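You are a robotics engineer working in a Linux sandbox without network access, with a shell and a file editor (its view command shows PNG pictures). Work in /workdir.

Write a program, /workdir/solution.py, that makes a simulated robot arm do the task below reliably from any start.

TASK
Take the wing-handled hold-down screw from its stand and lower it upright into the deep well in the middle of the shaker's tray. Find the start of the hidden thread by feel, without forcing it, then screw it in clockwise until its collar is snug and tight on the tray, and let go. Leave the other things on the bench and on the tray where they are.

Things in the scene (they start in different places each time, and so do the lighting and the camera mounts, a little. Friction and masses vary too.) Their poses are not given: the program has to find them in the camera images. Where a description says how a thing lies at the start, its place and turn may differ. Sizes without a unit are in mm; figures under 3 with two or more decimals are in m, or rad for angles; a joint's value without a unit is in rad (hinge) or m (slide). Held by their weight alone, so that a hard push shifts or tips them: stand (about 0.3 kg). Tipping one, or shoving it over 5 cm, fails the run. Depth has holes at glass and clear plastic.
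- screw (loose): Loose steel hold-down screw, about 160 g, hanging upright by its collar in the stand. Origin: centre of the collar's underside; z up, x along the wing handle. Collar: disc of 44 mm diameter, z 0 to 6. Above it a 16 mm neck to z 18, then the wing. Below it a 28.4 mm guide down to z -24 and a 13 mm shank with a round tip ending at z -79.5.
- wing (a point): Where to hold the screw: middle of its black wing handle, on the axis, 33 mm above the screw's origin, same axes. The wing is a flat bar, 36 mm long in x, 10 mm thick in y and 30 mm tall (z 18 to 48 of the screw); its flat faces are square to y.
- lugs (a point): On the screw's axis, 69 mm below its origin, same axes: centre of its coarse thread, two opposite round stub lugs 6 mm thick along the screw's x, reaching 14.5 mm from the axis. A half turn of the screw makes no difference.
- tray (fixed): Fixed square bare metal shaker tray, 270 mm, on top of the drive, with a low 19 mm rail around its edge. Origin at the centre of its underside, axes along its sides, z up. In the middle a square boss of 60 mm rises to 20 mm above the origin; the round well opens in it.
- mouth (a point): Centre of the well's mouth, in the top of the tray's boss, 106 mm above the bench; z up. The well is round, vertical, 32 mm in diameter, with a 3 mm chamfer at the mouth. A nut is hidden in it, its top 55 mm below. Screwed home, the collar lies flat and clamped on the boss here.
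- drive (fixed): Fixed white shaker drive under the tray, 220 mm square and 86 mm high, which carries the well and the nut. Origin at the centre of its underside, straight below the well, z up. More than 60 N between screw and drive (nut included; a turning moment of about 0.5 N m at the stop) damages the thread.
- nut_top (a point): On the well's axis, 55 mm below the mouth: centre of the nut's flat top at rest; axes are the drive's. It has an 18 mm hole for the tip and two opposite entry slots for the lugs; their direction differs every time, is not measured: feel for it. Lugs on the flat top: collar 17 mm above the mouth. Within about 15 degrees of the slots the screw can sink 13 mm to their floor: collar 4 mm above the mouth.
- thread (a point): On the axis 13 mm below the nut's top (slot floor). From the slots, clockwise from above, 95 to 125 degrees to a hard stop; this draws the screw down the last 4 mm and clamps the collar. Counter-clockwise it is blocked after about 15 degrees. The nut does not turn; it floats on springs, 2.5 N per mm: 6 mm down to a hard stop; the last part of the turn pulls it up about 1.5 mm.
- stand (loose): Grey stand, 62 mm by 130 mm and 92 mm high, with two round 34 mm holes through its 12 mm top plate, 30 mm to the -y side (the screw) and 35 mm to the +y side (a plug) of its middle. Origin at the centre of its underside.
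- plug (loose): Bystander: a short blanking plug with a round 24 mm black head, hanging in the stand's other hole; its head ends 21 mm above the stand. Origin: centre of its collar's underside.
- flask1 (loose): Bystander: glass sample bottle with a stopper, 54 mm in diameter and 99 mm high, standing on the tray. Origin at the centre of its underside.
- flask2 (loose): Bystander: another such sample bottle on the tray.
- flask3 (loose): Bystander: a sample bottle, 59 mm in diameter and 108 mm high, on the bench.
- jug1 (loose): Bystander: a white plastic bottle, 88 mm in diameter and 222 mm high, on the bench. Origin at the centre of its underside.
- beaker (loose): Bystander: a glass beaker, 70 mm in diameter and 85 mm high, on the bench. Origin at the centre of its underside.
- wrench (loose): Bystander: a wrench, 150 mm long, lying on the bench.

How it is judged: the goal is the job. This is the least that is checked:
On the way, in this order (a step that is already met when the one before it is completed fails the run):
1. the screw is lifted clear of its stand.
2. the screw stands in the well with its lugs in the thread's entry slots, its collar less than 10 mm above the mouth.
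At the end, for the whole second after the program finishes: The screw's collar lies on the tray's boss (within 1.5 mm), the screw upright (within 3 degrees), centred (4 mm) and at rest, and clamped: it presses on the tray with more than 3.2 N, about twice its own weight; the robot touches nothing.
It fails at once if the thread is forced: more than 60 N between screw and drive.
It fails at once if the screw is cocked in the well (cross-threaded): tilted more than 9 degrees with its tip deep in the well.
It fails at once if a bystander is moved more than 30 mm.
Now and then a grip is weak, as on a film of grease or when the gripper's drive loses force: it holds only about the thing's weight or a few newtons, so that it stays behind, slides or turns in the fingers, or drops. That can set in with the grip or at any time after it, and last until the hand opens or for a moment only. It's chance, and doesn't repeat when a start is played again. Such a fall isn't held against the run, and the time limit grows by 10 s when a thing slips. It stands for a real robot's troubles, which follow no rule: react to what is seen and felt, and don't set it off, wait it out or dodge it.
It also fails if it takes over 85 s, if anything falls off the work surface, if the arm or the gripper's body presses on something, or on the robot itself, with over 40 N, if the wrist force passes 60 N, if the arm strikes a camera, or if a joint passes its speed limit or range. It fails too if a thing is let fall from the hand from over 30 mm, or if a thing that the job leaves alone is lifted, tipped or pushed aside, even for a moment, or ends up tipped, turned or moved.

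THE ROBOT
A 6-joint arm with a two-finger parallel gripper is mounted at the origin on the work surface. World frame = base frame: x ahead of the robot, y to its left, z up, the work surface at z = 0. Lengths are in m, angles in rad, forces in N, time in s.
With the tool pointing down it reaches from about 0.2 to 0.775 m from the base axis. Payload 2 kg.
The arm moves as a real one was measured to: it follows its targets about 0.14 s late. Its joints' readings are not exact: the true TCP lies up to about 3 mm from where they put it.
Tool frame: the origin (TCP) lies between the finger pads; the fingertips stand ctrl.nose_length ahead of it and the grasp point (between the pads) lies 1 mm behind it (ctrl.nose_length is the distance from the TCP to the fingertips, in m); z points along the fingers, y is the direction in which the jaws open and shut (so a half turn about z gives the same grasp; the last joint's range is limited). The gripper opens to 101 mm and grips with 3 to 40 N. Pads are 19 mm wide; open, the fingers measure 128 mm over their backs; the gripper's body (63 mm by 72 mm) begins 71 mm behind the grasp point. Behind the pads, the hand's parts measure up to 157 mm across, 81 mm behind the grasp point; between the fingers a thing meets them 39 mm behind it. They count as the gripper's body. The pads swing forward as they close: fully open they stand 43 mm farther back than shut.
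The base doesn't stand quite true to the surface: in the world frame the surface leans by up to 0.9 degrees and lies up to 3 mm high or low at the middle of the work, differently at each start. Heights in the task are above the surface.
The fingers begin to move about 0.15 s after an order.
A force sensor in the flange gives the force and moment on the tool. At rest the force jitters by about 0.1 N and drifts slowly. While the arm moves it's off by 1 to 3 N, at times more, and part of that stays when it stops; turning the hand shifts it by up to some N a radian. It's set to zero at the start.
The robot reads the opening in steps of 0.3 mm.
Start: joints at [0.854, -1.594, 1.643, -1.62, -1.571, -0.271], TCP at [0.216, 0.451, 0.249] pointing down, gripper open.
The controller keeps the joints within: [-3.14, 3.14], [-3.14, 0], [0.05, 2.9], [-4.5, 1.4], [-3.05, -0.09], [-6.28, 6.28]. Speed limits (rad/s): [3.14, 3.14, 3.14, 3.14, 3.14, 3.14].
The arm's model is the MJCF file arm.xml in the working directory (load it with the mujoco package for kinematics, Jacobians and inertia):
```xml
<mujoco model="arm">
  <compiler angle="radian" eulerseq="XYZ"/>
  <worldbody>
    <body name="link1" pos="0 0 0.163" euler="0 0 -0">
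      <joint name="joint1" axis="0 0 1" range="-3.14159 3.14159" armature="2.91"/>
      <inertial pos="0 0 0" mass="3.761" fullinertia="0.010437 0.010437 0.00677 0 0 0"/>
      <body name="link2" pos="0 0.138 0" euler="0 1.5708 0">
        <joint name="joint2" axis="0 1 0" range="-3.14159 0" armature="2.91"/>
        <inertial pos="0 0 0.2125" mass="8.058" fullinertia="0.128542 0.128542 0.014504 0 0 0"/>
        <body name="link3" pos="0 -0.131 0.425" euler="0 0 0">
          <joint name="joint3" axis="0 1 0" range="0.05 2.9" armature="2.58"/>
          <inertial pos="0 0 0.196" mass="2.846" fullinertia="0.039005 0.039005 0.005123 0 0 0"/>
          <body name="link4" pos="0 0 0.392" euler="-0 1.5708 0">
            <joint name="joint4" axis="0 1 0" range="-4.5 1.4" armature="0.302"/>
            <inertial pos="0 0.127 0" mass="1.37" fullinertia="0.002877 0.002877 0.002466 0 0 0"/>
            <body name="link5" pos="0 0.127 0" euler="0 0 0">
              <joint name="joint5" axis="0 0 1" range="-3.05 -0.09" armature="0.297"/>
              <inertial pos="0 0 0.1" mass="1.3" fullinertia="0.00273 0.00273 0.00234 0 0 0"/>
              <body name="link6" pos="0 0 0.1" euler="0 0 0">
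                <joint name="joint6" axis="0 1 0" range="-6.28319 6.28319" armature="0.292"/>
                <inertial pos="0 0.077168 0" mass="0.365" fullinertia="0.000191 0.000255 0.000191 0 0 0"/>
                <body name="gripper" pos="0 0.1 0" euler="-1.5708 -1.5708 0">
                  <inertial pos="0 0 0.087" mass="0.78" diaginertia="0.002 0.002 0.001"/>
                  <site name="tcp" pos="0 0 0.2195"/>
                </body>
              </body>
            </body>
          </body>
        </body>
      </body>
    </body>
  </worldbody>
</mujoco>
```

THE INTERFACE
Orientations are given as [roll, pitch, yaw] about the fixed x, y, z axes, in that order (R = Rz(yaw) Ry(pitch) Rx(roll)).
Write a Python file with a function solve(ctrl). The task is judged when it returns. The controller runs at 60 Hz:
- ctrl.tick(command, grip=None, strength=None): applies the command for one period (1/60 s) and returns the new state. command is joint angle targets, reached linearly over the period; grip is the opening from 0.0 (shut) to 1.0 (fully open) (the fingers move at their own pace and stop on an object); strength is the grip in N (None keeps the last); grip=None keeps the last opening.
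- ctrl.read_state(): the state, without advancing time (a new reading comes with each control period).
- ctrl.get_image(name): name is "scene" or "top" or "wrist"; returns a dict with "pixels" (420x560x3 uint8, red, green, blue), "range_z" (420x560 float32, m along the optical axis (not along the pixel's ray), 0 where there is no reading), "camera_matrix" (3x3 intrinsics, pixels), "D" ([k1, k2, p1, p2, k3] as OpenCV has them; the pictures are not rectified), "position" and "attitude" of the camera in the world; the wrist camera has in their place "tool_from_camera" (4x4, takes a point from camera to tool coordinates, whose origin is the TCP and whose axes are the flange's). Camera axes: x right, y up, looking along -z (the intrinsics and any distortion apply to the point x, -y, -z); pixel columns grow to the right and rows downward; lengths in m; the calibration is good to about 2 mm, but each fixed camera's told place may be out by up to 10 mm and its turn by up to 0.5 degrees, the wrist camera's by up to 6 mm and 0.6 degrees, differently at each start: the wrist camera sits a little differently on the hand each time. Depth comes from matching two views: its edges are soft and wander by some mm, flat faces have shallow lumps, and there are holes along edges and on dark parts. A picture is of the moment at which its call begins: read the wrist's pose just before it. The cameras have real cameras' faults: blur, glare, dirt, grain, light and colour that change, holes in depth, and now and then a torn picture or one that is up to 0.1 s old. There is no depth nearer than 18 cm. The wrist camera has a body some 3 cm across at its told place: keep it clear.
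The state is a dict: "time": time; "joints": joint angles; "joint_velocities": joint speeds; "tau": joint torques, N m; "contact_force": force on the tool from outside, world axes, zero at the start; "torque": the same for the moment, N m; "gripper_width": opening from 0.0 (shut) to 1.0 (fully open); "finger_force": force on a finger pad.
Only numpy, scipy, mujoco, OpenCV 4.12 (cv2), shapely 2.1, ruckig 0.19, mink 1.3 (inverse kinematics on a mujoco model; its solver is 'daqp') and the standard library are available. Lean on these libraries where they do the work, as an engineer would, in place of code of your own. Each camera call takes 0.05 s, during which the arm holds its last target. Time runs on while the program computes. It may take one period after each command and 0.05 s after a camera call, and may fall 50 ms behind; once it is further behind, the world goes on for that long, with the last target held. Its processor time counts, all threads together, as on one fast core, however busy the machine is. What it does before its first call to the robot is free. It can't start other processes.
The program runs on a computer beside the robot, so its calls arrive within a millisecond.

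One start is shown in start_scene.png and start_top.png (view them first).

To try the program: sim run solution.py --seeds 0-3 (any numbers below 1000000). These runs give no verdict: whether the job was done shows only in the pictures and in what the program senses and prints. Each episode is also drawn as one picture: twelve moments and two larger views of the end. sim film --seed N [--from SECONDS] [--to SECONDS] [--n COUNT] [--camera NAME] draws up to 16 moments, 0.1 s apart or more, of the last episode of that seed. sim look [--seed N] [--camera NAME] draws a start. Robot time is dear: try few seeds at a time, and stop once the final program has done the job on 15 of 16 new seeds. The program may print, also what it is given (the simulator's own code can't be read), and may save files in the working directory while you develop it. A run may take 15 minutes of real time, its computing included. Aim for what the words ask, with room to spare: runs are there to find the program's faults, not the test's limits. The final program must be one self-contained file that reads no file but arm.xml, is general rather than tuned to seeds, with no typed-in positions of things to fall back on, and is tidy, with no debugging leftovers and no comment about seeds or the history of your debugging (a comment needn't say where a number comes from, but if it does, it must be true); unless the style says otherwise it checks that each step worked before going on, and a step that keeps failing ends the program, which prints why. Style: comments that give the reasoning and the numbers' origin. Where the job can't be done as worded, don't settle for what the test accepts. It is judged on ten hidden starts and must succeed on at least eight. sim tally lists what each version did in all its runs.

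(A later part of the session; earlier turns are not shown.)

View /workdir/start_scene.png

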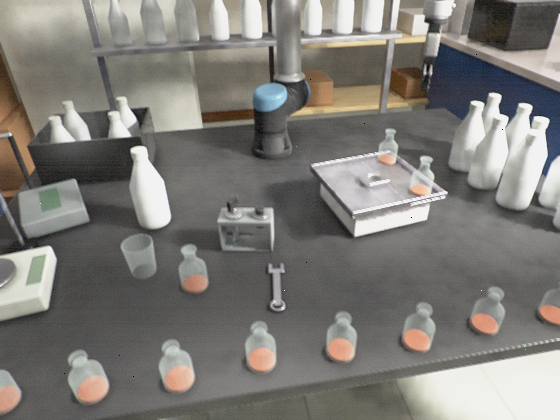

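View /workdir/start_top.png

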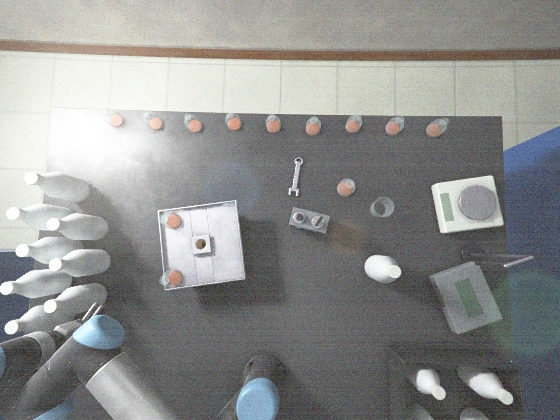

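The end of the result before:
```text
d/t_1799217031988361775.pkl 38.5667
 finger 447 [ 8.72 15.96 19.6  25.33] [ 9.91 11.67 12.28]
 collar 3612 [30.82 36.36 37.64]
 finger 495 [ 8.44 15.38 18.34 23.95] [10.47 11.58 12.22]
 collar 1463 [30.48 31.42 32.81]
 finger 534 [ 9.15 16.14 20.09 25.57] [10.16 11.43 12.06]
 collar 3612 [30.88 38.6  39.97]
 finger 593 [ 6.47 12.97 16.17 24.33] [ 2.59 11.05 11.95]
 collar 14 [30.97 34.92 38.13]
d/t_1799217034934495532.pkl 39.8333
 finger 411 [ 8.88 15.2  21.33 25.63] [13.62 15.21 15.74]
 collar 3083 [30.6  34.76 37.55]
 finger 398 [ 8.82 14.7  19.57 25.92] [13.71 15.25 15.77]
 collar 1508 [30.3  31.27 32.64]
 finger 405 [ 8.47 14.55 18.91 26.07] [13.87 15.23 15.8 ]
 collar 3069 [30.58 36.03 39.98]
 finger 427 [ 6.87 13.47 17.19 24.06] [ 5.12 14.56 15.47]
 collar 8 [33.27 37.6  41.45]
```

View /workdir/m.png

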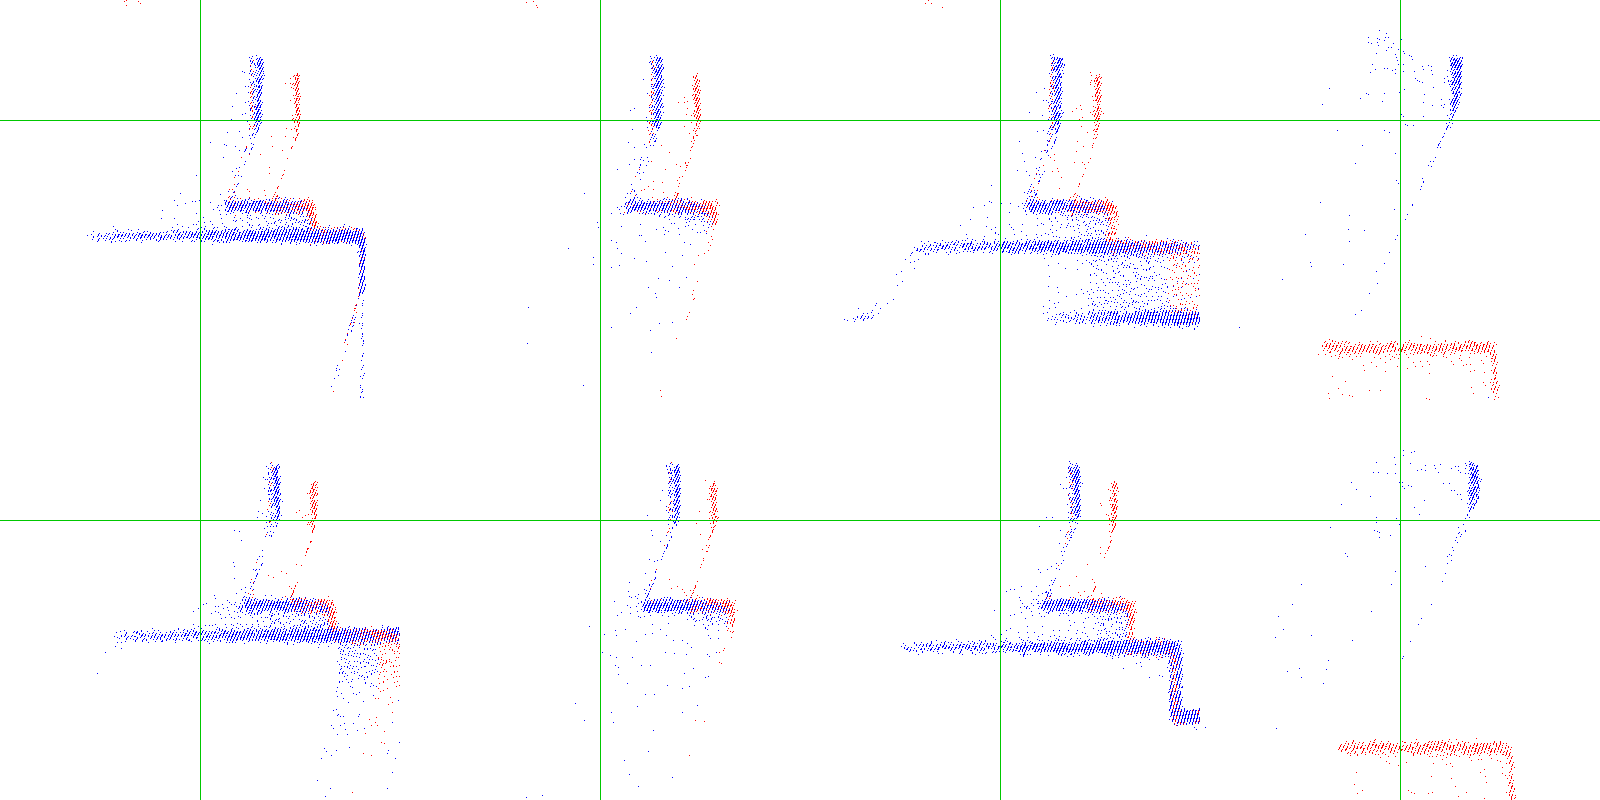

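```bash
cd /workdir; cat > solution.py <<'E'
"""Take the hold-down screw from its stand and screw it into the shaker's well.

1. The top camera finds the tray and the stand and maps what stands on the bench.
2. The wrist camera measures the well and the screw, each from two opposite turns of the hand,
   so that the camera's mounting error cancels.
3. The screw is lowered on to the sprung nut and turned backwards under light pressure until the
   pressure gives way at the entry slots. It is sunk, then turned clockwise up to the stop.
4. The grip is watched throughout. A screw that has shifted in the fingers is stood in the well
   and gripped afresh; one that has fallen is looked for and picked up again.

Lengths are in m. Once the well is measured, poses are in the bench frame: the base frame,
levelled to the tray and with z = 0 on the bench, so the task's heights hold as given.
"""
from collections import deque
from itertools import product

import cv2
import mink
import mujoco
import numpy as np
import ruckig
from scipy.optimize import least_squares
from scipy.spatial.transform import Rotation

DT = 1 / 60
UP = np.array([0.0, 0.0, 1.0])

# Sizes from the task's description. The screw's are counted from its collar's underside.
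WING_MID, WING_TOP, TIP = 0.033, 0.048, -0.0795
WING_LENGTH, WING_THICKNESS = 0.036, 0.010
STAND_SIZE, STAND_TOP = (0.062, 0.130), 0.092
TRAY_SIDE, BOSS_SIDE, MOUTH_Z = 0.270, 0.060, 0.106
ON_NUT, ON_SLOT_FLOOR = 0.017, 0.004  # the collar's height above the mouth
FULL_OPENING = 0.101
TRAY_FLOOR = 0.092  # as the top camera measures it
TRAY_GLASS_TOP, BENCH_GLASS_TOP = TRAY_FLOOR + 0.099, 0.108

TRAVEL_Z = 0.27  # shut fingertips pass 34 mm over the tallest thing, the 222 mm bottle
VIEW_Z = 0.21  # the wing and the boss are then some 0.25 m from the lens; depth needs 0.18 m
GRIP_Z = 0.038  # TCP on the screw's axis: the fingertips end 6 mm above the neck, which is wider
GRIP_FORCE = 25.0  # about 15 times the screw's weight
PRESS_HEIGHT = ON_NUT - 0.0035  # pushes the nut down by a little over half of its 6 mm travel
STOP_TORQUE = 0.15  # the arm's lag adds about 0.1 N m to this; 0.5 N m would harm the thread


class Failure(Exception):
    """The job cannot go on."""


class Retry(Exception):
    """A step went wrong and the hand may open: let go, look again and start from there."""


# ---------------------------------------------------------------------------------- geometry

def transform(rotation=np.eye(3), position=(0.0, 0.0, 0.0)):
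    matrix = np.eye(4)
    matrix[:3, :3], matrix[:3, 3] = rotation, position
    return matrix


def apply(matrix, points):
    return np.asarray(points) @ matrix[:3, :3].T + matrix[:3, 3]


def turn(*rotation_vector):
    return Rotation.from_rotvec(rotation_vector).as_matrix()


def tilt_towards(axis):
    """The rotation vector that takes UP to a unit vector by the shortest way."""
    normal = np.cross(UP, axis)
    sine = np.linalg.norm(normal)
    return normal * np.arctan2(sine, axis[2]) / max(sine, 1e-12)


def hand_pose(xy, z, yaw):
    """A hand pose is [x, y, z, tilt about x, tilt about y, yaw]; this one points straight down.

    Keeping the yaw apart lets it run past a half turn, and a straight line between two such
    poses never leans the hand further than its ends do.
    """
    return np.array([xy[0], xy[1], z, 0.0, 0.0, yaw])


def matrix_of(pose):
    return transform(turn(*pose[3:5], 0) @ turn(0, 0, pose[5]) @ turn(np.pi, 0, 0), pose[:3])


def pose_of(matrix):
    tilt = tilt_towards(-matrix[:3, 2])
    x_axis = turn(*-tilt) @ matrix[:3, 0]
    return np.array([*matrix[:3, 3], *tilt[:2], np.arctan2(x_axis[1], x_axis[0])])


def half_turn(angle):
    """The same direction of the wing (a half turn makes no difference), within +-90 degrees."""
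    return (angle + np.pi / 2) % np.pi - np.pi / 2


def yaw_of(matrix):
    return np.arctan2(matrix[1, 0], matrix[0, 0])


def fit_plane(points, tolerances):
    """(a, b, c) of z = a x + b y + c, dropping outliers with ever tighter tolerances."""
    plane = np.array([0.0, 0.0, np.median(points[:, 2])])
    for tolerance in tolerances:
        near = points[abs(height_over(plane, points)) < tolerance]
        plane = np.linalg.lstsq(np.c_[near[:, :2], np.ones(len(near))], near[:, 2], rcond=None)[0]
    return plane


def height_over(plane, points):
    return points[..., 2] - points[..., :2] @ plane[:2] - plane[2]


def distance_xy(points, xy):
    return np.hypot(points[..., 0] - xy[0], points[..., 1] - xy[1])


def rectangle(points):
    """Centre and (short, long) sides of the smallest rectangle round the points, from above."""
    centre, sides, _ = cv2.minAreaRect(points[:, :2].astype(np.float32))
    return np.array(centre), np.sort(sides)


def blobs(mask, least):
    """The mask's connected regions of at least that many pixels, largest first."""
    _, labels, stats, _ = cv2.connectedComponentsWithStats(mask.astype(np.uint8))
    areas = stats[:, cv2.CC_STAT_AREA]
    return [labels == k for k in np.argsort(-areas) if k > 0 and areas[k] >= least]


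def despeckle(mask, size):
    return cv2.morphologyEx(mask.astype(np.uint8), cv2.MORPH_OPEN, np.ones((size, size))) > 0


# ------------------------------------------------------------------------- the screw's shape

def screw_distance(points):
    """Signed distance from the screw's surface, for points in the screw's frame."""
    x, y, z = points.T
    radius = np.hypot(x, y)

    def solid(*excess):
        excess = np.array(excess)
        return np.linalg.norm(np.maximum(excess, 0), axis=0) + np.minimum(excess.max(axis=0), 0)

    def cylinder(diameter, low, high):
        return solid(radius - diameter / 2, np.maximum(low - z, z - high))

    wing = solid(abs(x) - WING_LENGTH / 2, abs(y) - WING_THICKNESS / 2, abs(z - WING_MID) - 0.015)
    lugs = solid(np.hypot(y, z + 0.069) - 0.003, abs(x) - 0.0145)
    return np.min([wing, lugs, cylinder(0.016, 0.006, 0.018), cylinder(0.044, 0.0, 0.006),
                   cylinder(0.0284, -0.024, 0.0), cylinder(0.013, TIP, -0.024)], axis=0)


def fit_screw(points, guesses, free):
    """The screw's pose that best explains the points, or None if none explains most of them.

    `free` picks what may change from a guess, out of x, y, z and the turns about those axes
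    (taken through the wing's middle).
    """
    if len(points) < 100:
        return None
    points = points[::len(points) // 400 + 1]

    def moved(values, guess):
        change = np.zeros(6)
        change[list(free)] = values
        rotation = turn(*change[3:] / 0.05)  # as arcs at 50 mm, to be of a size with the shifts
        pivot = apply(guess, WING_MID * UP)
        return transform(rotation, pivot + change[:3] - rotation @ pivot) @ guess

    def misfit(values, guess):  # in mm: the robust loss then discounts points over 1 mm off
        pose = moved(values, guess)
        return 1000 * screw_distance((points - pose[:3, 3]) @ pose[:3, :3])

    fits = [(least_squares(misfit, np.zeros(len(free)), args=(guess,), loss="cauchy",
                           x_scale=0.005, ftol=1e-3, max_nfev=25), guess) for guess in guesses]
    best, guess = min(fits, key=lambda fit: fit[0].cost)
    return moved(best.x, guess) if np.mean(abs(best.fun) < 2.0) > 0.7 else None


# --------------------------------------------------------------------------------------- arm

class Arm:
    """Cartesian motion, the gripper and the force sensor."""

    def __init__(self, ctrl):
        self.ctrl = ctrl
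        self.state = ctrl.read_state()
        self.model = mujoco.MjModel.from_xml_path("arm.xml")
        self.commanded = mink.Configuration(self.model, np.array(self.state["joints"]))
        self.scratch = mink.Configuration(self.model)
        self.task = mink.FrameTask("tcp", "site", position_cost=1.0, orientation_cost=1.0)
        self.base_from_bench = np.eye(4)
        self.pose = pose_of(self.tool())
        self.readings = deque([np.zeros(6)], maxlen=12)
        self.zero = np.zeros(6)
        self.held_width = None  # the jaws' opening on the screw, while it is held

    def tool(self):
        """The tool's pose by the joints' readings."""
        self.scratch.update(np.array(self.state["joints"]))
        in_base = self.scratch.get_transform_frame_to_world("tcp", "site").as_matrix()
        return np.linalg.inv(self.base_from_bench) @ in_base

    def set_bench_frame(self, base_from_bench):
        self.pose = pose_of(np.linalg.inv(base_from_bench) @ matrix_of(self.pose)) if False else self._rebased(base_from_bench)
        self.base_from_bench = base_from_bench

    def _rebased(self, base_from_bench):
        pose = pose_of(np.linalg.inv(base_from_bench) @ matrix_of(self.pose))
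        pose[5] = self.pose[5] + half_turn(pose[5] - self.pose[5])
        return pose

    def solve_ik(self, configuration, pose, iterations):
        self.task.set_target(mink.SE3.from_matrix(self.base_from_bench @ matrix_of(pose)))
        for _ in range(iterations):
            change = mink.solve_ik(configuration, [self.task], 1.0, "daqp", 1e-6, limits=[])
            configuration.integrate_inplace(change, 1.0)
        return configuration.q

    def can_reach(self, pose):
        """Whether the straight way there keeps 0.3 rad inside all the joints' ranges."""
        self.scratch.update(self.commanded.q)
        low, high = self.model.jnt_range.T
        for waypoint in np.linspace(self.pose, pose, 12):
            joints = self.solve_ik(self.scratch, waypoint, 2)
            if np.any(joints < low + 0.3) or np.any(joints > high - 0.3):
                return False
        return np.linalg.norm(self.task.compute_error(self.scratch)) < 0.002

    def step(self, change=0.0, **gripper):
        """Change the commanded pose, let one period pass and see that the screw is still held."""
        self.pose = self.pose + change
        self.state = self.ctrl.tick(self.solve_ik(self.commanded, self.pose, 2), **gripper)
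        self.readings.append(np.r_[self.state["contact_force"], self.state["torque"]])
        if self.held_width is not None and self.width < self.held_width - 0.004:
            self.held_width = None
            raise Retry("the screw has left the fingers")

    def jog(self, x=0.0, y=0.0, z=0.0, yaw=0.0):
        """One period at the given speeds."""
        self.step(np.array([x, y, z, 0.0, 0.0, yaw]) * DT)

    def wait(self, seconds=0.35):
        """Hold still; by default for as long as the arm, 0.14 s late, takes to come to rest."""
        for _ in range(round(seconds / DT)):
            self.step()

    def move(self, pose, pace=1.0, force_limit=None):
        """A smooth straight move. With a force limit it backs out if it meets something."""
        request = ruckig.InputParameter(6)
        request.current_position, request.target_position = list(self.pose), list(pose)
        speeds = np.array([0.4, 0.4, 0.3, 0.9, 0.9, 2.0])  # the wrist's limit is 3.14 rad/s
        request.max_velocity = list(speeds * pace)
        request.max_acceleration = list(2.5 * speeds * pace)
        request.max_jerk = list(15 * speeds * pace)
        request.synchronization = ruckig.Synchronization.Phase
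        trajectory = ruckig.Trajectory(6)
        ruckig.Ruckig(6).calculate(request, trajectory)
        for time in np.arange(DT, trajectory.duration + DT, DT):
            self.step(np.array(trajectory.at_time(min(time, trajectory.duration))[0]) - self.pose)
            if force_limit and np.linalg.norm(self.wrench[:3]) > force_limit:
                self.move(request.current_position)
                raise Retry("the hand met something on its way")

    def move_to_height(self, z, pace=1.0):
        self.move([*self.pose[:2], z, *self.pose[3:]], pace)

    def travel(self, pose):
        """Go to a pose by way of a height at which the hand clears everything."""
        if distance_xy(self.pose, pose) > 0.02:
            if self.pose[2] < TRAVEL_Z - 0.03:
                self.move_to_height(TRAVEL_Z)
            self.move([*pose[:2], max(pose[2], TRAVEL_Z), *pose[3:]])
        self.move(pose)

    @property
    def width(self):
        return self.state["gripper_width"] * FULL_OPENING

    def order_opening(self, width, strength=GRIP_FORCE):
        self.step(grip=width / FULL_OPENING, strength=strength)

    def await_fingers(self):
        """Wait out the fingers' 0.15 s delay, then until they stand still."""
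        self.wait(0.2)
        for _ in range(20):
            before = self.width
            self.wait(0.1)
            if abs(self.width - before) < 0.0004:  # one step of the reading is 0.3 mm
                break

    @property
    def wrench(self):
        """Force and moment since the last tare, averaged over five periods against the noise."""
        return np.mean(list(self.readings)[-5:], axis=0) - self.zero

    def tare(self):
        """Zero the sensor at rest: its offset changes with every move and turn."""
        self.wait(0.45)
        self.zero = np.mean(self.readings, axis=0)


# ----------------------------------------------------------------------------------- cameras

def pixel_rays(image):
    """For each pixel, the point on its ray at unit depth, in the camera's axes."""
    rows, columns = image["range_z"].shape
    pixels = np.dstack(np.meshgrid(np.arange(columns), np.arange(rows))).astype(np.float32)
    flat = cv2.undistortPoints(pixels.reshape(-1, 1, 2), np.array(image["camera_matrix"]),
                               np.array(image["D"])).reshape(rows, columns, 2)
    return np.dstack([flat[..., 0], -flat[..., 1], -np.ones((rows, columns))])


class TopCamera:
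    """The overview, good to a centimetre or two. Its points' z is the height above the bench."""

    CELL, REACH = 0.004, 1.0  # of the height map, which covers +-REACH round the base

    def __init__(self, ctrl):
        self.ctrl = ctrl
        image = ctrl.get_image("top")
        self.origin = np.array(image["position"])
        self.rays = pixel_rays(image) @ Rotation.from_euler("xyz", image["attitude"]).as_matrix().T
        self.first_depth = self.depth()
        points = self.origin + self.rays * self.first_depth[..., None]
        reach = distance_xy(points, (0, 0))
        self.in_reach = (self.first_depth > 0) & (reach > 0.18) & (reach < 0.85)
        on_bench = points[self.in_reach & (abs(points[..., 2]) < 0.04)]
        self.bench = fit_plane(on_bench[::20], (0.03, 0.01, 0.005))
        self.shift = np.zeros(2)  # takes this camera's x, y to the wrist camera's
        self.height_map = None

    def depth(self):
        """The median of three pictures, which removes speckle and a torn picture."""
        return np.median([self.ctrl.get_image("top")["range_z"] for _ in range(3)], axis=0)

    def points(self, depth):
        points = self.origin + self.rays * depth[..., None]
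        return np.dstack([points[..., :2] + self.shift, height_over(self.bench, points)])

    def find_tray_and_screw(self):
        """The tray and the stand are told from the rest by their outlines and level tops."""
        points = self.points(self.first_depth)
        tray = screw = None
        for blob in blobs(self.in_reach & (points[..., 2] > 0.075) & (points[..., 2] < 0.16), 300):
            part = points[blob]
            level = part[abs(part[:, 2] - STAND_TOP) < 0.012]
            if len(level) < 0.6 * len(part):
                continue
            centre, sides = rectangle(level)
            wing = part[part[:, 2] > STAND_TOP + 0.028]  # the plug's head ends at 21 mm
            if np.all(abs(sides - TRAY_SIDE) < 0.03):
                tray = centre
            elif np.all(abs(sides - STAND_SIZE) < 0.018) and len(wing) >= 3:
                screw = np.median(wing[:, :2], axis=0)
        return tray, screw

    def build_height_map(self, tray, shift):
        """Map how high things stand. Glass gives no depth, so large holes count as bottles."""
        self.shift = shift
        points = self.points(cv2.medianBlur(self.first_depth.astype(np.float32), 3))
        solid = points[self.in_reach & (points[..., 2] < 0.24)]  # anything higher is the arm
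        glass = despeckle(self.first_depth == 0, 6)
        at_tray, at_bench = (self.points((z - self.origin[2]) / self.rays[..., 2])[glass]
                             for z in (TRAY_FLOOR + 0.04, 0.05))
        from_well = distance_xy(at_tray, tray)
        on_tray = (from_well < TRAY_SIDE / np.sqrt(2)) & (from_well > BOSS_SIDE / 2)
        at_tray[:, 2], at_bench[:, 2] = TRAY_GLASS_TOP, BENCH_GLASS_TOP
        points = np.vstack([solid, at_tray[on_tray], at_bench[~on_tray]])
        self.height_map = np.zeros((round(2 * self.REACH / self.CELL),) * 2, np.float32)
        np.maximum.at(self.height_map, self.cells(points), points[:, 2])

    def cells(self, points):
        index = ((points[:, :2] + self.REACH) / self.CELL).astype(int)
        return tuple(np.clip(index, 0, len(self.height_map) - 1).T)

    def heights(self, points, radius):
        """The highest thing that stood within a radius of each point at the start."""
        size = 2 * round(radius / self.CELL) + 1
        disc = cv2.getStructuringElement(cv2.MORPH_ELLIPSE, (size, size))
        return cv2.dilate(self.height_map, disc)[self.cells(points)]

    def newcomers(self):
        """The middles of things that have appeared since the start, largest first."""
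        depth = self.depth()
        points = self.points(depth)
        nearer = self.in_reach & (depth > 0) & (self.first_depth - depth > 0.010)
        return [points[blob].mean(axis=0)
                for blob in blobs(despeckle(nearer & (points[..., 2] < 0.17), 3), 30)]


class WristCamera:
    """The close view. The arm must be at rest, as a picture may be 0.1 s old."""

    def __init__(self, arm):
        self.arm = arm
        image = arm.ctrl.get_image("wrist")
        self.rays = pixel_rays(image)
        self.tool_from_camera = np.array(image["tool_from_camera"])

    def look(self, sharp=True):
        """An image of points in the tool's frame, NaN where there is no reading.

        `sharp` also drops the points smeared across depth edges, which lie on no surface.
        """
        depth = self.arm.ctrl.get_image("wrist")["range_z"]
        valid = depth > 0
        if sharp:
            window = np.ones((3, 3))
            spread = cv2.dilate(depth, window) - cv2.erode(np.where(valid, depth, 9), window)
            valid &= spread < 0.025 * depth  # nine times a pixel's width
        return apply(self.tool_from_camera, self.rays * np.where(valid, depth, np.nan)[..., None])

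    def scene(self, sharp=True):
        return apply(self.arm.tool(), self.look(sharp))

    def correct(self, true_from_seen):
        self.tool_from_camera = true_from_seen @ self.tool_from_camera

    def calibrate_height(self):
        """Find the camera's error along the fingers from where it sees the shut fingertips.

        No turn of the hand about its axis shows this part of the error.
        """
        seen = []
        for _ in range(3):
            points = self.look()
            x, y, z = np.moveaxis(points, -1, 0)
            fingers = z[(abs(x) < 0.02) & (abs(y) < 0.015) & (abs(z - 0.012) < 0.018)]
            if len(fingers) > 60:
                seen.append(np.percentile(fingers, 95))
        if seen:
            # The depth's soft edge and the percentile make the fingers look 2 mm short (found by
            # touching the boss with them).
            error = np.median(seen) + 0.002 - self.arm.ctrl.nose_length
            self.correct(transform(position=-error * UP))


def measure_boss(points, near):
    """The middle of the boss's top and the tray's normal, or None if the view is not good."""
    radius = distance_xy(points, near)
    floor = points[(radius > 0.06) & (radius < 0.11) & (abs(points[..., 2] - TRAY_FLOOR) < 0.025)]
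    if len(floor) < 2000:
        return None
    plane = fit_plane(floor[::10], (0.005, 0.002, 0.001))
    rise = height_over(plane, points) - (MOUTH_Z - TRAY_FLOOR)
    top = points[despeckle((radius < 0.07) & (abs(rise) < 0.004), 3)]
    if len(top) < 1000:
        return None
    centre, sides = rectangle(top)
    if np.any(abs(sides - BOSS_SIDE - 0.001) > 0.003):  # the soft edges add about 1 mm
        return None
    z = centre @ plane[:2] + plane[2] + np.median(height_over(plane, top))
    normal = np.array([-plane[0], -plane[1], 1.0])
    return np.array([*centre, z]), normal / np.linalg.norm(normal)


def measure_upright_screw(points, near, seat_z):
    """The pose of a screw standing in the stand or the well, or None if there is none."""
    points = points[(distance_xy(points, near) < 0.04) & (abs(points[..., 2] - seat_z - 0.04) < 0.04)]
    if len(points) < 300:
        return None
    top_z = np.percentile(points[:, 2], 98)
    top = points[points[:, 2] > top_z - 0.006]
    if top_z < seat_z + WING_TOP - 0.008:
        return None
    centre = top[:, :2].mean(axis=0)
    along = np.linalg.eigh(np.cov(top[:, :2].T))[1][:, 1]
    guess = transform(turn(0, 0, np.arctan2(along[1], along[0])), (*centre, top_z - WING_TOP))
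    own = (distance_xy(points, centre) < 0.028) & (points[:, 2] > top_z - WING_TOP + 0.003)
    return fit_screw(points[own], [guess], free=range(6))


def measure_fallen_screw(points):
    """The pose of a screw lying anyhow, from points that are mostly its own."""
    if len(points) < 100:
        return None
    centre = np.median(points, axis=0)
    along = np.linalg.eigh(np.cov(points.T))[1][:, 2]
    guesses = []
    for axis, roll in product((along, -along), np.arange(4) * np.pi / 4):
        # The points lie on the upper side, about a centimetre above the axis.
        guesses.append(transform(turn(*tilt_towards(axis)) @ turn(0, 0, roll), centre - 0.01 * UP))
    return fit_screw(points, guesses, free=range(6))


def first_good(measure, tries=3):
    """Repeat a measurement, as a picture may be spoilt; None if it never comes out."""
    for _ in range(tries):
        result = measure()
        if result is not None:
            return result
    return None


# --------------------------------------------------------------------------------------- job

class Job:
    def __init__(self, ctrl):
        self.arm = Arm(ctrl)
        self.wrist = WristCamera(self.arm)
        self.top = TopCamera(ctrl)
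        self.parked = self.arm.pose.copy()  # here the arm is out of the top camera's way
        self.well = self.stand = None  # x, y of the mouth and of the screw's hole
        self.hold = None  # the screw's pose in the tool's frame
        self.slot_yaw = None  # the wing's direction when the lugs went down the slots

    def run(self):
        self.survey()
        for _ in range(6):
            try:
                self.take_hold_in_well()
                if self.slot_yaw is None:
                    self.find_slots()
                self.tighten()
                self.release_and_check()
                return
            except Retry as reason:
                self.say(f"{reason}; looking again")
                self.let_go()
        raise Failure("the job went wrong six times")

    def say(self, text):
        print(f"{self.arm.state['time']:5.1f} s: {text}")

    # ------------------------------------------------------------------------------ looking

    def survey(self):
        """Find the stand and the well, calibrate the wrist camera and set the bench frame."""
        arm = self.arm
        tray, screw = self.top.find_tray_and_screw()
        if tray is None or screw is None:
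            self.top = TopCamera(arm.ctrl)
            tray, screw = self.top.find_tray_and_screw()
        if tray is None or screw is None:
            raise Failure("the top camera does not show both the tray and the screw in its stand")

        arm.order_opening(0.0)
        arm.move(hand_pose(tray, TRAVEL_Z, 0.0))
        self.wrist.calibrate_height()
        arm.order_opening(FULL_OPENING)
        arm.wait(0.3)

        views = self.opposite_views(tray, 0.0, lambda: measure_boss(self.wrist.scene(False), tray))
        if views is None:
            raise Failure("the wrist camera cannot make out the tray's boss")
        mouth, normal = np.mean(views, axis=0)
        # The mean is free of the mounting error, so the last view's departure from it is that error.
        seen_mouth, seen_normal = views[1]
        rotation = turn(*np.cross(seen_normal, normal))
        fix, tool = transform(rotation, mouth - rotation @ seen_mouth), arm.tool()
        self.wrist.correct(np.linalg.inv(tool) @ fix @ tool)

        level = turn(*tilt_towards(normal / np.linalg.norm(normal)))
        arm.set_bench_frame(transform(level, mouth - level @ [*mouth[:2], MOUTH_Z]))
        self.well = mouth[:2]
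        self.stand = screw + self.well - tray
        self.top.build_height_map(self.well, self.well - tray)
        self.say(f"well at {np.round(mouth, 4)}")

    def opposite_views(self, xy, yaw, measure):
        """A measurement from two turns of the hand, half a turn apart.

        Glare depends on the direction of view, so a spoilt pair is tried again at right angles.
        """
        for start in (yaw, np.pi / 2):
            views = []
            for view_yaw in (start, start - np.pi if start > 0 else start + np.pi):
                self.arm.travel(hand_pose(xy, VIEW_Z, view_yaw))
                self.arm.wait()
                views.append(first_good(measure))
                if views[-1] is None:
                    break
            else:
                return views
        return None

    def screw_in_stand(self):
        views = self.opposite_views(
            self.stand, np.pi,
            lambda: measure_upright_screw(self.wrist.scene(), self.stand, STAND_TOP))
        if views is None:
            return None
        # It hangs square to the bench, which is better known than the fits' small tilts.
        wing = np.mean([apply(view, WING_MID * UP) for view in views], axis=0)
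        yaw = yaw_of(views[0]) + half_turn(yaw_of(views[1]) - yaw_of(views[0])) / 2
        return transform(turn(0, 0, half_turn(yaw)), wing - WING_MID * UP)

    def screw_in_well(self):
        """One view does here, as the well keeps the screw on its axis."""
        for yaw in (self.arm.pose[5], self.arm.pose[5] - np.copysign(np.pi / 2, self.arm.pose[5])):
            self.arm.travel(hand_pose(self.well, VIEW_Z + 0.01, yaw))
            self.arm.wait()
            seen = first_good(lambda: measure_upright_screw(self.wrist.scene(), self.well, MOUTH_Z))
            if seen is not None:
                return transform(turn(0, 0, half_turn(yaw_of(seen))), (*self.well, seen[2, 3]))
        return None

    def fallen_screw(self):
        """Compare the top view with the first one, and take a close look at whatever is new."""
        self.arm.travel(self.parked)
        self.arm.wait()
        for place in self.top.newcomers()[:3]:
            def measure():
                points = self.wrist.scene()
                points = points[distance_xy(points, place) < 0.10]
                return measure_fallen_screw(
                    points[points[:, 2] > self.top.heights(points, 0.008) + 0.006])

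            for yaw in (0.0, np.pi / 2):
                self.arm.travel(hand_pose(place, TRAVEL_Z, yaw))
                self.arm.wait()
                screw = first_good(measure, tries=2)
                if screw is not None:
                    return screw
        return None

    def screw_in_hand(self, free):
        """The screw's pose in the tool's frame, seen past the fingers."""
        def measure():
            points = self.wrist.look()
            points = points[np.linalg.norm(points, axis=-1) < 0.15]
            world = apply(self.arm.tool(), points)
            x, y, z = points.T
            finger = (abs(x) < 0.014) & (abs(y) > self.arm.width / 2 - 0.001) & (z < 0.018)
            own = (abs(y) < 0.025) & ~finger & (world[:, 2] > MOUTH_Z + 0.003)
            # Between flat pads it can only slide, or swing about the line through them.
            guesses = [transform(position=slide * UP) @ self.hold for slide in (0, -0.006, 0.008, 0.016)]
            return fit_screw(points[own], guesses, free)

        return first_good(measure)

    # ----------------------------------------------------------------- fetching the screw

    def take_hold_in_well(self):
        """From wherever the screw is, get it into the well, held squarely by its wing."""
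        arm = self.arm
        if self.hold is not None and distance_xy(arm.pose, self.well) < 0.03:
            screw = self.screw_in_well()
            if screw is not None:
                self.grip_upright(screw)
                return
        screw = None
        if self.hold is None or distance_xy(arm.pose, self.stand) < 0.03:
            screw = self.screw_in_stand()
        if screw is not None:
            self.stand = screw[:2, 3]
            self.grip_upright(screw)
        else:
            screw = self.fallen_screw()
            if screw is None:
                raise Failure("the screw is not in its stand or in the well, and cannot be found")
            self.grip_fallen(screw)
        self.slot_yaw = None
        self.carry()
        self.insert()

    def grip_upright(self, screw):
        pose = hand_pose(screw[:2, 3], screw[2, 3] + GRIP_Z, yaw_of(screw))
        self.grip(screw, pose, WING_THICKNESS, GRIP_FORCE)

    def grip_fallen(self, screw):
        """Grip the wing aslant, sharing the turn to upright between picking up and putting in."""
        options = []
        for quarter, slant, flip in product(range(4), np.radians([0, 30, 45, 60, 75]), (0, np.pi)):
            span = (WING_THICKNESS, WING_LENGTH)[quarter % 2]
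            rotation = (turn(0, 0, quarter * np.pi / 2) @ turn(0, slant, 0)
                        @ turn(np.pi, 0, 0) @ turn(0, 0, flip))
            # 5 mm short of the wing's middle, to keep the fingertips off the bench.
            position = (WING_MID + 0.002) * UP - 0.005 * rotation[:, 2]
            pose = pose_of(screw @ transform(rotation, position))
            lean = np.linalg.norm(pose[3:5])
            if lean < np.radians(55):
                # The pads are flat on the wing's faces, but its ends are only 10 mm wide.
                options.append((max(lean, slant) + 0.2 * (quarter % 2), pose, span))
        for _, pose, span in sorted(options, key=lambda option: option[0]):
            if self.hand_is_clear(pose, span + 0.018) and self.arm.can_reach(pose):
                self.say(f"picking up the fallen screw at {np.round(screw[:3, 3], 3)}")
                self.grip(screw, pose, span, 40.0)  # full force: its weight now twists the pads
                return
        raise Failure("the screw lies where the hand cannot get at it without touching other things")

    def hand_is_clear(self, pose, opening):
        """Whether the hand's outline stays above everything that stood there at the start."""
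        side = opening / 2
        # Half sizes in x and y along the tool: fingers, knuckles, body, wrist.
        z = np.arange(-0.33, 0.011, 0.01)
        stations = [-0.33, -0.22, -0.21, -0.12, -0.08, -0.06, -0.02, 0.01]
        half_x = np.interp(z, stations, [0.06, 0.06, 0.04, 0.036, 0.036, 0.02, 0.012, 0.01])
        half_y = np.interp(z, stations, [0.06, 0.06, 0.04, 0.04, side + 0.035, side + 0.033,
                                         side + 0.016, side + 0.008])
        outline = [np.c_[i * half_x, j * half_y, z] for i, j in product((-1, 0, 1), repeat=2)]
        camera = self.wrist.tool_from_camera[:3, 3] + np.array(list(product((-0.025, 0.025), repeat=3)))
        points = apply(matrix_of(pose), np.vstack([*outline, camera]))
        return np.all(points[:, 2] > self.top.heights(points, 0.008))

    def grip(self, screw, pose, span, strength):
        """Come in along the fingers, close on the wing and check what was caught."""
        arm = self.arm
        tool = matrix_of(pose)
        self.hold = np.linalg.inv(tool) @ screw
        arm.order_opening(span + 0.018)
        approach = np.r_[pose[:3] - 0.045 * tool[:3, 2], pose[3:]]
        arm.move([*approach[:2], arm.pose[2], *approach[3:]])
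        arm.move(approach)
        arm.tare()
        arm.move(pose, pace=0.15, force_limit=8.0)
        arm.tare()
        arm.order_opening(0.0, strength)
        arm.await_fingers()
        if abs(arm.width - span + 0.0007) > 0.002:  # the pads give by about 0.7 mm
            raise Retry(f"the jaws closed to {1000 * arm.width:.1f} mm, not on the wing")
        if arm.state["finger_force"] < 0.4 * strength:
            raise Retry("the grip is weak")
        arm.held_width = arm.width

    def let_go(self):
        """Open just enough to free the wing, draw back along the fingers and straighten up."""
        arm = self.arm
        arm.held_width = None
        arm.order_opening(max(arm.width + 0.018, 0.03))
        arm.await_fingers()
        if arm.pose[2] < VIEW_Z:
            arm.move(np.r_[arm.pose[:3] - 0.05 * matrix_of(arm.pose)[:3, 2], arm.pose[3:]])
            arm.move_to_height(max(arm.pose[2], VIEW_Z + 0.01))

    def pose_at_well(self, height):
        """The hand's pose that holds the screw upright on the well's axis at a collar height.

        The screw keeps its present turn about the vertical.
        """
        rotation = (matrix_of(self.arm.pose) @ self.hold)[:3, :3]
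        upright = turn(*-tilt_towards(rotation[:, 2])) @ rotation
        return pose_of(transform(upright, (*self.well, MOUTH_Z + height)) @ np.linalg.inv(self.hold))

    def carry(self):
        """Lift the screw straight up and bring it over the well."""
        arm = self.arm
        way = np.linspace(arm.pose[:2], self.well, 100)
        if self.held_squarely():
            # 25 mm under the tip: enough even if the wing has slid to the very end of the pads.
            tip_z = max(self.top.heights(way[20:], 0.04).max(), STAND_TOP + 0.021) + 0.025
            height = tip_z - TIP - MOUTH_Z
            arm.move_to_height(MOUTH_Z + height + GRIP_Z, pace=0.6)
            arm.move(self.pose_at_well(height), pace=0.7)
            return
        # Held aslant, it swings round at a height where it clears even the tallest thing.
        arm.move_to_height(TRAVEL_Z + 0.09, pace=0.7)
        options = []
        for spin in np.arange(12) * np.pi / 6:
            screw = transform(turn(0, 0, spin), (*self.well, MOUTH_Z + ON_SLOT_FLOOR))
            tool = screw @ np.linalg.inv(self.hold)
            # Fingers that point away from the base keep the arm in its usual posture.
            options.append((-tool[:2, 2] @ self.well, pose_of(tool)))
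        for _, pose in sorted(options, key=lambda option: option[0]):
            if self.hand_is_clear(pose, arm.width + 0.018) and arm.can_reach(pose):
                arm.move([*pose[:2], arm.pose[2], *pose[3:]], pace=0.8)
                arm.move(self.pose_at_well(0.03 - TIP), pace=0.6)
                return
        raise Failure("there is no free way to hold the screw over the well")

    def held_squarely(self):
        """Whether the screw is on the tool's axis, so that the last joint alone can turn it."""
        wing, tip = apply(self.hold, [WING_MID * UP, TIP * UP])
        return max(np.hypot(*wing[:2]), np.hypot(*tip[:2]), abs(self.hold[2, 3] - GRIP_Z)) < 0.001

    # ------------------------------------------------------------------------- in the well

    @property
    def height(self):
        """The collar's commanded height above the mouth."""
        return (matrix_of(self.arm.pose) @ self.hold)[2, 3] - MOUTH_Z

    def insert(self):
        """See how the screw sits in the fingers now, and lower it to just above the nut."""
        arm = self.arm
        for _ in range(3):
            arm.wait()
            seen = self.screw_in_hand(free=(0, 2, 4))
            if seen is None:
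                raise Failure("the screw cannot be made out in the hand")
            shift = apply(seen, [0 * UP, TIP * UP]) - apply(self.hold, [0 * UP, TIP * UP])
            # Smaller differences are the camera's own error, and the well has room for them.
            if abs(shift[0, 2]) > 0.0012 or abs(shift[:, 0]).max() > 0.002:
                self.say(f"the screw's tip has shifted {np.round(1000 * shift[1], 1)} mm in the hand")
                self.hold = seen
            arm.move(self.pose_at_well(-TIP - 0.002), pace=0.4)
            arm.tare()
            if self.lower(ON_NUT + 0.002, speed=0.03, force=5.0):
                break
            self.say(f"blocked {1000 * self.height:.0f} mm above home")
            arm.move(self.pose_at_well(0.025 - TIP), pace=0.4)
        else:
            raise Failure("the screw does not go down the well")
        if not self.held_squarely():
            self.lower(ON_NUT - 0.001, speed=0.01, force=3.0)
            arm.wait()
            raise Retry("the screw is stood in the well to be gripped squarely")
        arm.tare()

    def lower(self, height, speed, force):
        """Go down to a collar height; False if pushed back with that force on the way.

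        The hand yields to side forces beyond the 2.5 N that the sensor may be off by while moving.
        """
        while self.height > height + 1e-6:
            wrench = self.arm.wrench
            if wrench[2] > force:
                return False
            side = wrench[:2] - np.clip(wrench[:2], -2.5, 2.5)
            self.arm.jog(*np.clip(0.001 * side, -0.005, 0.005), -min(speed, (self.height - height) / DT))
        return True

    def check_hold(self):
        """At rest in the well: the collar's height is only known if the wing has not slid."""
        self.check_jaws()
        seen = self.screw_in_hand(free=(0, 2))
        if seen is not None and abs(seen[2, 3] - self.hold[2, 3]) > 0.0015:
            raise Retry(f"the screw has slid {1000 * (seen[2, 3] - self.hold[2, 3]):.1f} mm in the fingers")

    def check_jaws(self):
        arm = self.arm
        if arm.width > arm.held_width + 0.001:  # a twist of 3 degrees between 19 mm pads
            raise Retry("the wing turns in the fingers")
        if arm.state["finger_force"] < 0.3 * GRIP_FORCE:
            raise Retry("the grip has gone weak")
        if np.linalg.norm(arm.wrench[:3]) > 25.0:
            raise Retry("the screw binds in the well")

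    def find_slots(self):
        """Press lightly on the nut and turn counter-clockwise, which cannot start the thread."""
        arm = self.arm
        last_yaw = arm.pose[5] + np.radians(200)  # the slots come round every 180 degrees
        while arm.pose[5] < last_yaw:
            if self.height > PRESS_HEIGHT - 0.001:
                self.lower(PRESS_HEIGHT, speed=0.01, force=9.0)
                arm.wait()
                self.check_hold()
                if arm.wrench[2] > 3.0:
                    self.turn_until_it_gives(last_yaw)
            # 1.5 mm past the slots' floor gives about 4 N: that much is not an obstacle.
            sunk = self.lower(ON_SLOT_FLOOR - 0.0015, speed=0.012, force=7.0)
            arm.wait()
            self.check_hold()
            if sunk or self.height < ON_SLOT_FLOOR:
                self.slot_yaw = arm.pose[5]
                self.say(f"lugs in the slots at {np.degrees(self.slot_yaw):.0f} degrees")
                return
            # The lugs caught on a slot's edge: back up and turn on a little.
            arm.move_to_height(arm.pose[2] + PRESS_HEIGHT - self.height, pace=0.2)
            arm.move(arm.pose + [0, 0, 0, 0, 0, np.radians(10)], pace=0.3)
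        raise Retry("no slots were felt in half a turn")

    def turn_until_it_gives(self, last_yaw):
        """Turn until the nut springs up round the lugs.

        At 35 degrees a second the arm's lag carries it some 7 degrees into the 30 degree slots.
        The force is compared with that of the last 1.5 s, since turning shifts the sensor's zero.
        """
        arm = self.arm
        pressure = arm.wrench[2]
        recent = deque([arm.wrench] * 90, maxlen=90)
        while arm.pose[5] < last_yaw:
            arm.jog(yaw=0.6)
            self.check_jaws()
            recent.append(arm.wrench)
            change = arm.wrench - np.median(recent, axis=0)
            if change[2] < -0.6 * max(pressure, 5.0) or change[5] < -0.2:
                break
        arm.wait(0.25)

    def tighten(self):
        """Turn clockwise, following the thread down, until the moment rises at the stop."""
        arm = self.arm
        # The wing shows the turn since the slots only up to a half turn; it is at most 140 degrees.
        turned = half_turn(self.slot_yaw - arm.pose[5] - np.radians(65)) + np.radians(65)
        free_moment = 0.0 if turned > 0.3 else arm.wrench[5]
        while turned < np.radians(155):
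            # The stop comes 95 degrees after the slots' middle, so 80 at the earliest. It stiffens
            # by about 0.05 N m a degree, so it has to be met slowly.
            speed = 0.4 if turned < np.radians(70) else 0.15
            # The hand presses with about 3 N, and creeps for the last part before the hard boss.
            fastest = 0.002 if self.height > 0.001 else 0.0004
            climb = np.clip(0.0005 * (arm.wrench[2] - 3.0), -fastest, 0.003)
            arm.jog(z=max(climb, 0.0) if self.height < -0.001 else climb, yaw=-speed)
            turned += speed * DT
            self.check_jaws()
            # The free-running moment may creep up by 0.25 N m a radian, a little more than the
            # sensor's zero was seen to.
            free_moment = min(arm.wrench[5], free_moment + 0.25 * speed * DT)
            if arm.wrench[5] - free_moment > STOP_TORQUE:
                arm.wait()
                if arm.wrench[5] - free_moment > STOP_TORQUE:
                    break
        else:
            self.slot_yaw = None
            raise Retry("the screw turns without coming to a stop")
        self.say(f"stop after {np.degrees(turned):.0f} degrees")
        if turned < np.radians(70):
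            arm.move(arm.pose + [0, 0, 0, 0, 0, np.radians(8)], pace=0.3)
            raise Retry("the screw jammed before the end of the thread")

    def release_and_check(self):
        """Let go, and check that the screw had been wound up and stays down on the boss."""
        arm = self.arm
        yaw, wound = arm.pose[5], arm.wrench[5]
        arm.held_width = None
        arm.order_opening(0.035)
        arm.await_fingers()
        moment = wound - arm.wrench[5]  # at one pose, so free of the sensor's shifting zero
        arm.move_to_height(VIEW_Z + 0.01)
        screw = self.screw_in_well()
        if screw is None:
            raise Retry("the screw cannot be seen in the well")
        gap, back = screw[2, 3] - MOUTH_Z, np.degrees(half_turn(yaw_of(screw) - yaw))
        self.say(f"tightened with {moment:.2f} N m; the collar is {1000 * gap:.1f} mm above the boss "
                 f"and the wing {back:.0f} degrees behind where the hand was")
        if moment < 0.12 or gap > 0.0012 or back > 12:
            raise Retry("the screw is not tight")


def solve(ctrl):
    try:
        Job(ctrl).run()
        print("done: the screw is home and clamped")
    except Failure as reason:
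        print(f"stopped: {reason}")
E
python3 - <<'E'
s=open('/workdir/solution.py').read()
a=s.index('    def set_bench_frame');b=s.index('    def solve_ik')
s=s[:a]+'''    def set_bench_frame(self, base_from_bench):
        """Change from the base frame to the bench frame without moving the hand."""
        pose = pose_of(np.linalg.inv(base_from_bench) @ matrix_of(self.pose))
        pose[5] = self.pose[5] + half_turn(pose[5] - self.pose[5])
        self.pose, self.base_from_bench = pose, base_from_bench

'''+s[b:]
open('/workdir/solution.py','w').write(s)
E
cat > tap.txt <<'E'

import pickle,time,traceback,sys
class Tap:
    def __init__(s,c): s.c=c; s.L=[]; s.IM=[]; s.read_state=c.read_state; s.nose_length=c.nose_length; s.st=c.read_state()
    def tag(s):
        f=sys._getframe(2)
        while f and not (f.f_code.co_qualname.startswith('Job.') and '<' not in f.f_code.co_qualname): f=f.f_back
        return f.f_code.co_name if f else ''
    def tick(s,q,**k):
        s.st=s.c.tick(q,**k); s.L.append((s.tag(),np.array(q),s.st)); return s.st
    def get_image(s,n):
        im=s.c.get_image(n); s.IM.append((s.tag(),n,s.st,im,None if not hasattr(s,'job') else (s.job.arm.tool(),s.job.wrist.tool_from_camera,s.job.hold))); return im
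_init=Job.__init__
def _i(s,c): _init(s,c); c.job=s
Job.__init__=_i
_solve=solve
def solve(c):
    t=Tap(c)
    try: _solve(t)
    except Exception: print(traceback.format_exc())
    finally:
        n=f'd/r_{time.time_ns()%10**9}.pkl'; print(n); pickle.dump((t.L,t.IM),open(n,'wb'))
E
cat > touch.txt <<'E'

def _run(s):
    t0=s.wrist.tool_from_camera.copy(); c=s.wrist.calibrate_height
    def cal():
        c(); print('corr',np.round((s.wrist.tool_from_camera-t0)[2,3]*1e3,2))
    s.wrist.calibrate_height=cal
    s.survey(); a=s.arm
    for k in range(3):
        if k==0: a.order_opening(0.)
    p=s.well+np.array([.024,0]); a.move(hand_pose(p,.106+.014+.006,np.pi/2),.7); a.tare()
    while a.wrench[2]<3 and a.pose[2]>.11: a.jog(z=-.003)
    z=a.tool()[2,3]; a.wait(); print('touch err mm',(z-.12)*1e3,(a.pose[2]-.12)*1e3,a.wrench); a.move_to_height(.15)
Job.run=_run
E
cat solution.py touch.txt tap.txt > dev.py; sim run dev.py --seeds 4-7
```

```text
seed 4: ran (11.3 s)
  peaks (forces smoothed over 0.04 s; joint_speed as a share of its limit): {'wrist_N': 8.42, 'joint_speed': 0.63}
  printed:
    corr -1.74
      5.8 s: well at [0.5468 0.1002 0.103 ]
    touch err mm 3.52231303169534 3.000000000000308 [-3.69157796e+00 -7.48279359e-01  8.38547246e+00 -4.43937124e-02
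      1.17007682e+00 -4.41930051e-03]
    done: the screw is home and clamped
    d/r_986149901.pkl
seed 5: ran (11.55 s)
  peaks (forces smoothed over 0.04 s; joint_speed as a share of its limit): {'wrist_N': 7.79, 'joint_speed': 0.63}
  printed:
    corr -0.71
      5.9 s: well at [0.5779 0.1051 0.1023]
    touch err mm 2.886594855183597 2.350000000000435 [-2.46607248 -0.06809793  8.28832704 -0.02009471  1.0803082   0.02532517]
    done: the screw is home and clamped
    d/r_850179803.pkl
seed 6: ran (12.13 s)
  peaks (forces smoothed over 0.04 s; joint_speed as a share of its limit): {'wrist_N': 8.13, 'joint_speed': 0.63}
  printed:
    corr 4.89
      6.1 s: well at [0.6262 0.0195 0.1039]
    touch err mm 1.8326542653280682 1.2000000000005617 [-2.5307957  -0.07112303  7.03753075  0.11413637  1.12350896  0.00759751]
    done: the screw is home and clamped
    d/r_197189113.pkl
seed 7: ran (11.67 s)
  peaks (forces smoothed over 0.04 s; joint_speed as a share of its limit): {'wrist_N': 10.39, 'joint_speed': 0.63}
  printed:
    corr 3.34
      5.8 s: well at [0.5225 0.1347 0.1051]
    touch err mm 2.313583677987521 1.7000000000004512 [-4.74785067 -0.66040618  8.72617613 -0.11544656  1.45747135  0.02821043]
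    done: the screw is home and clamped
    d/r_563744001.pkl
seed 4 drawn, picture: /workdir/pics/film_13_4.png
seed 5 drawn, picture: /workdir/pics/film_13_5.png
seed 6 drawn, picture: /workdir/pics/film_13_6.png
seed 7 drawn, picture: /workdir/pics/film_13_7.png
4 run
```

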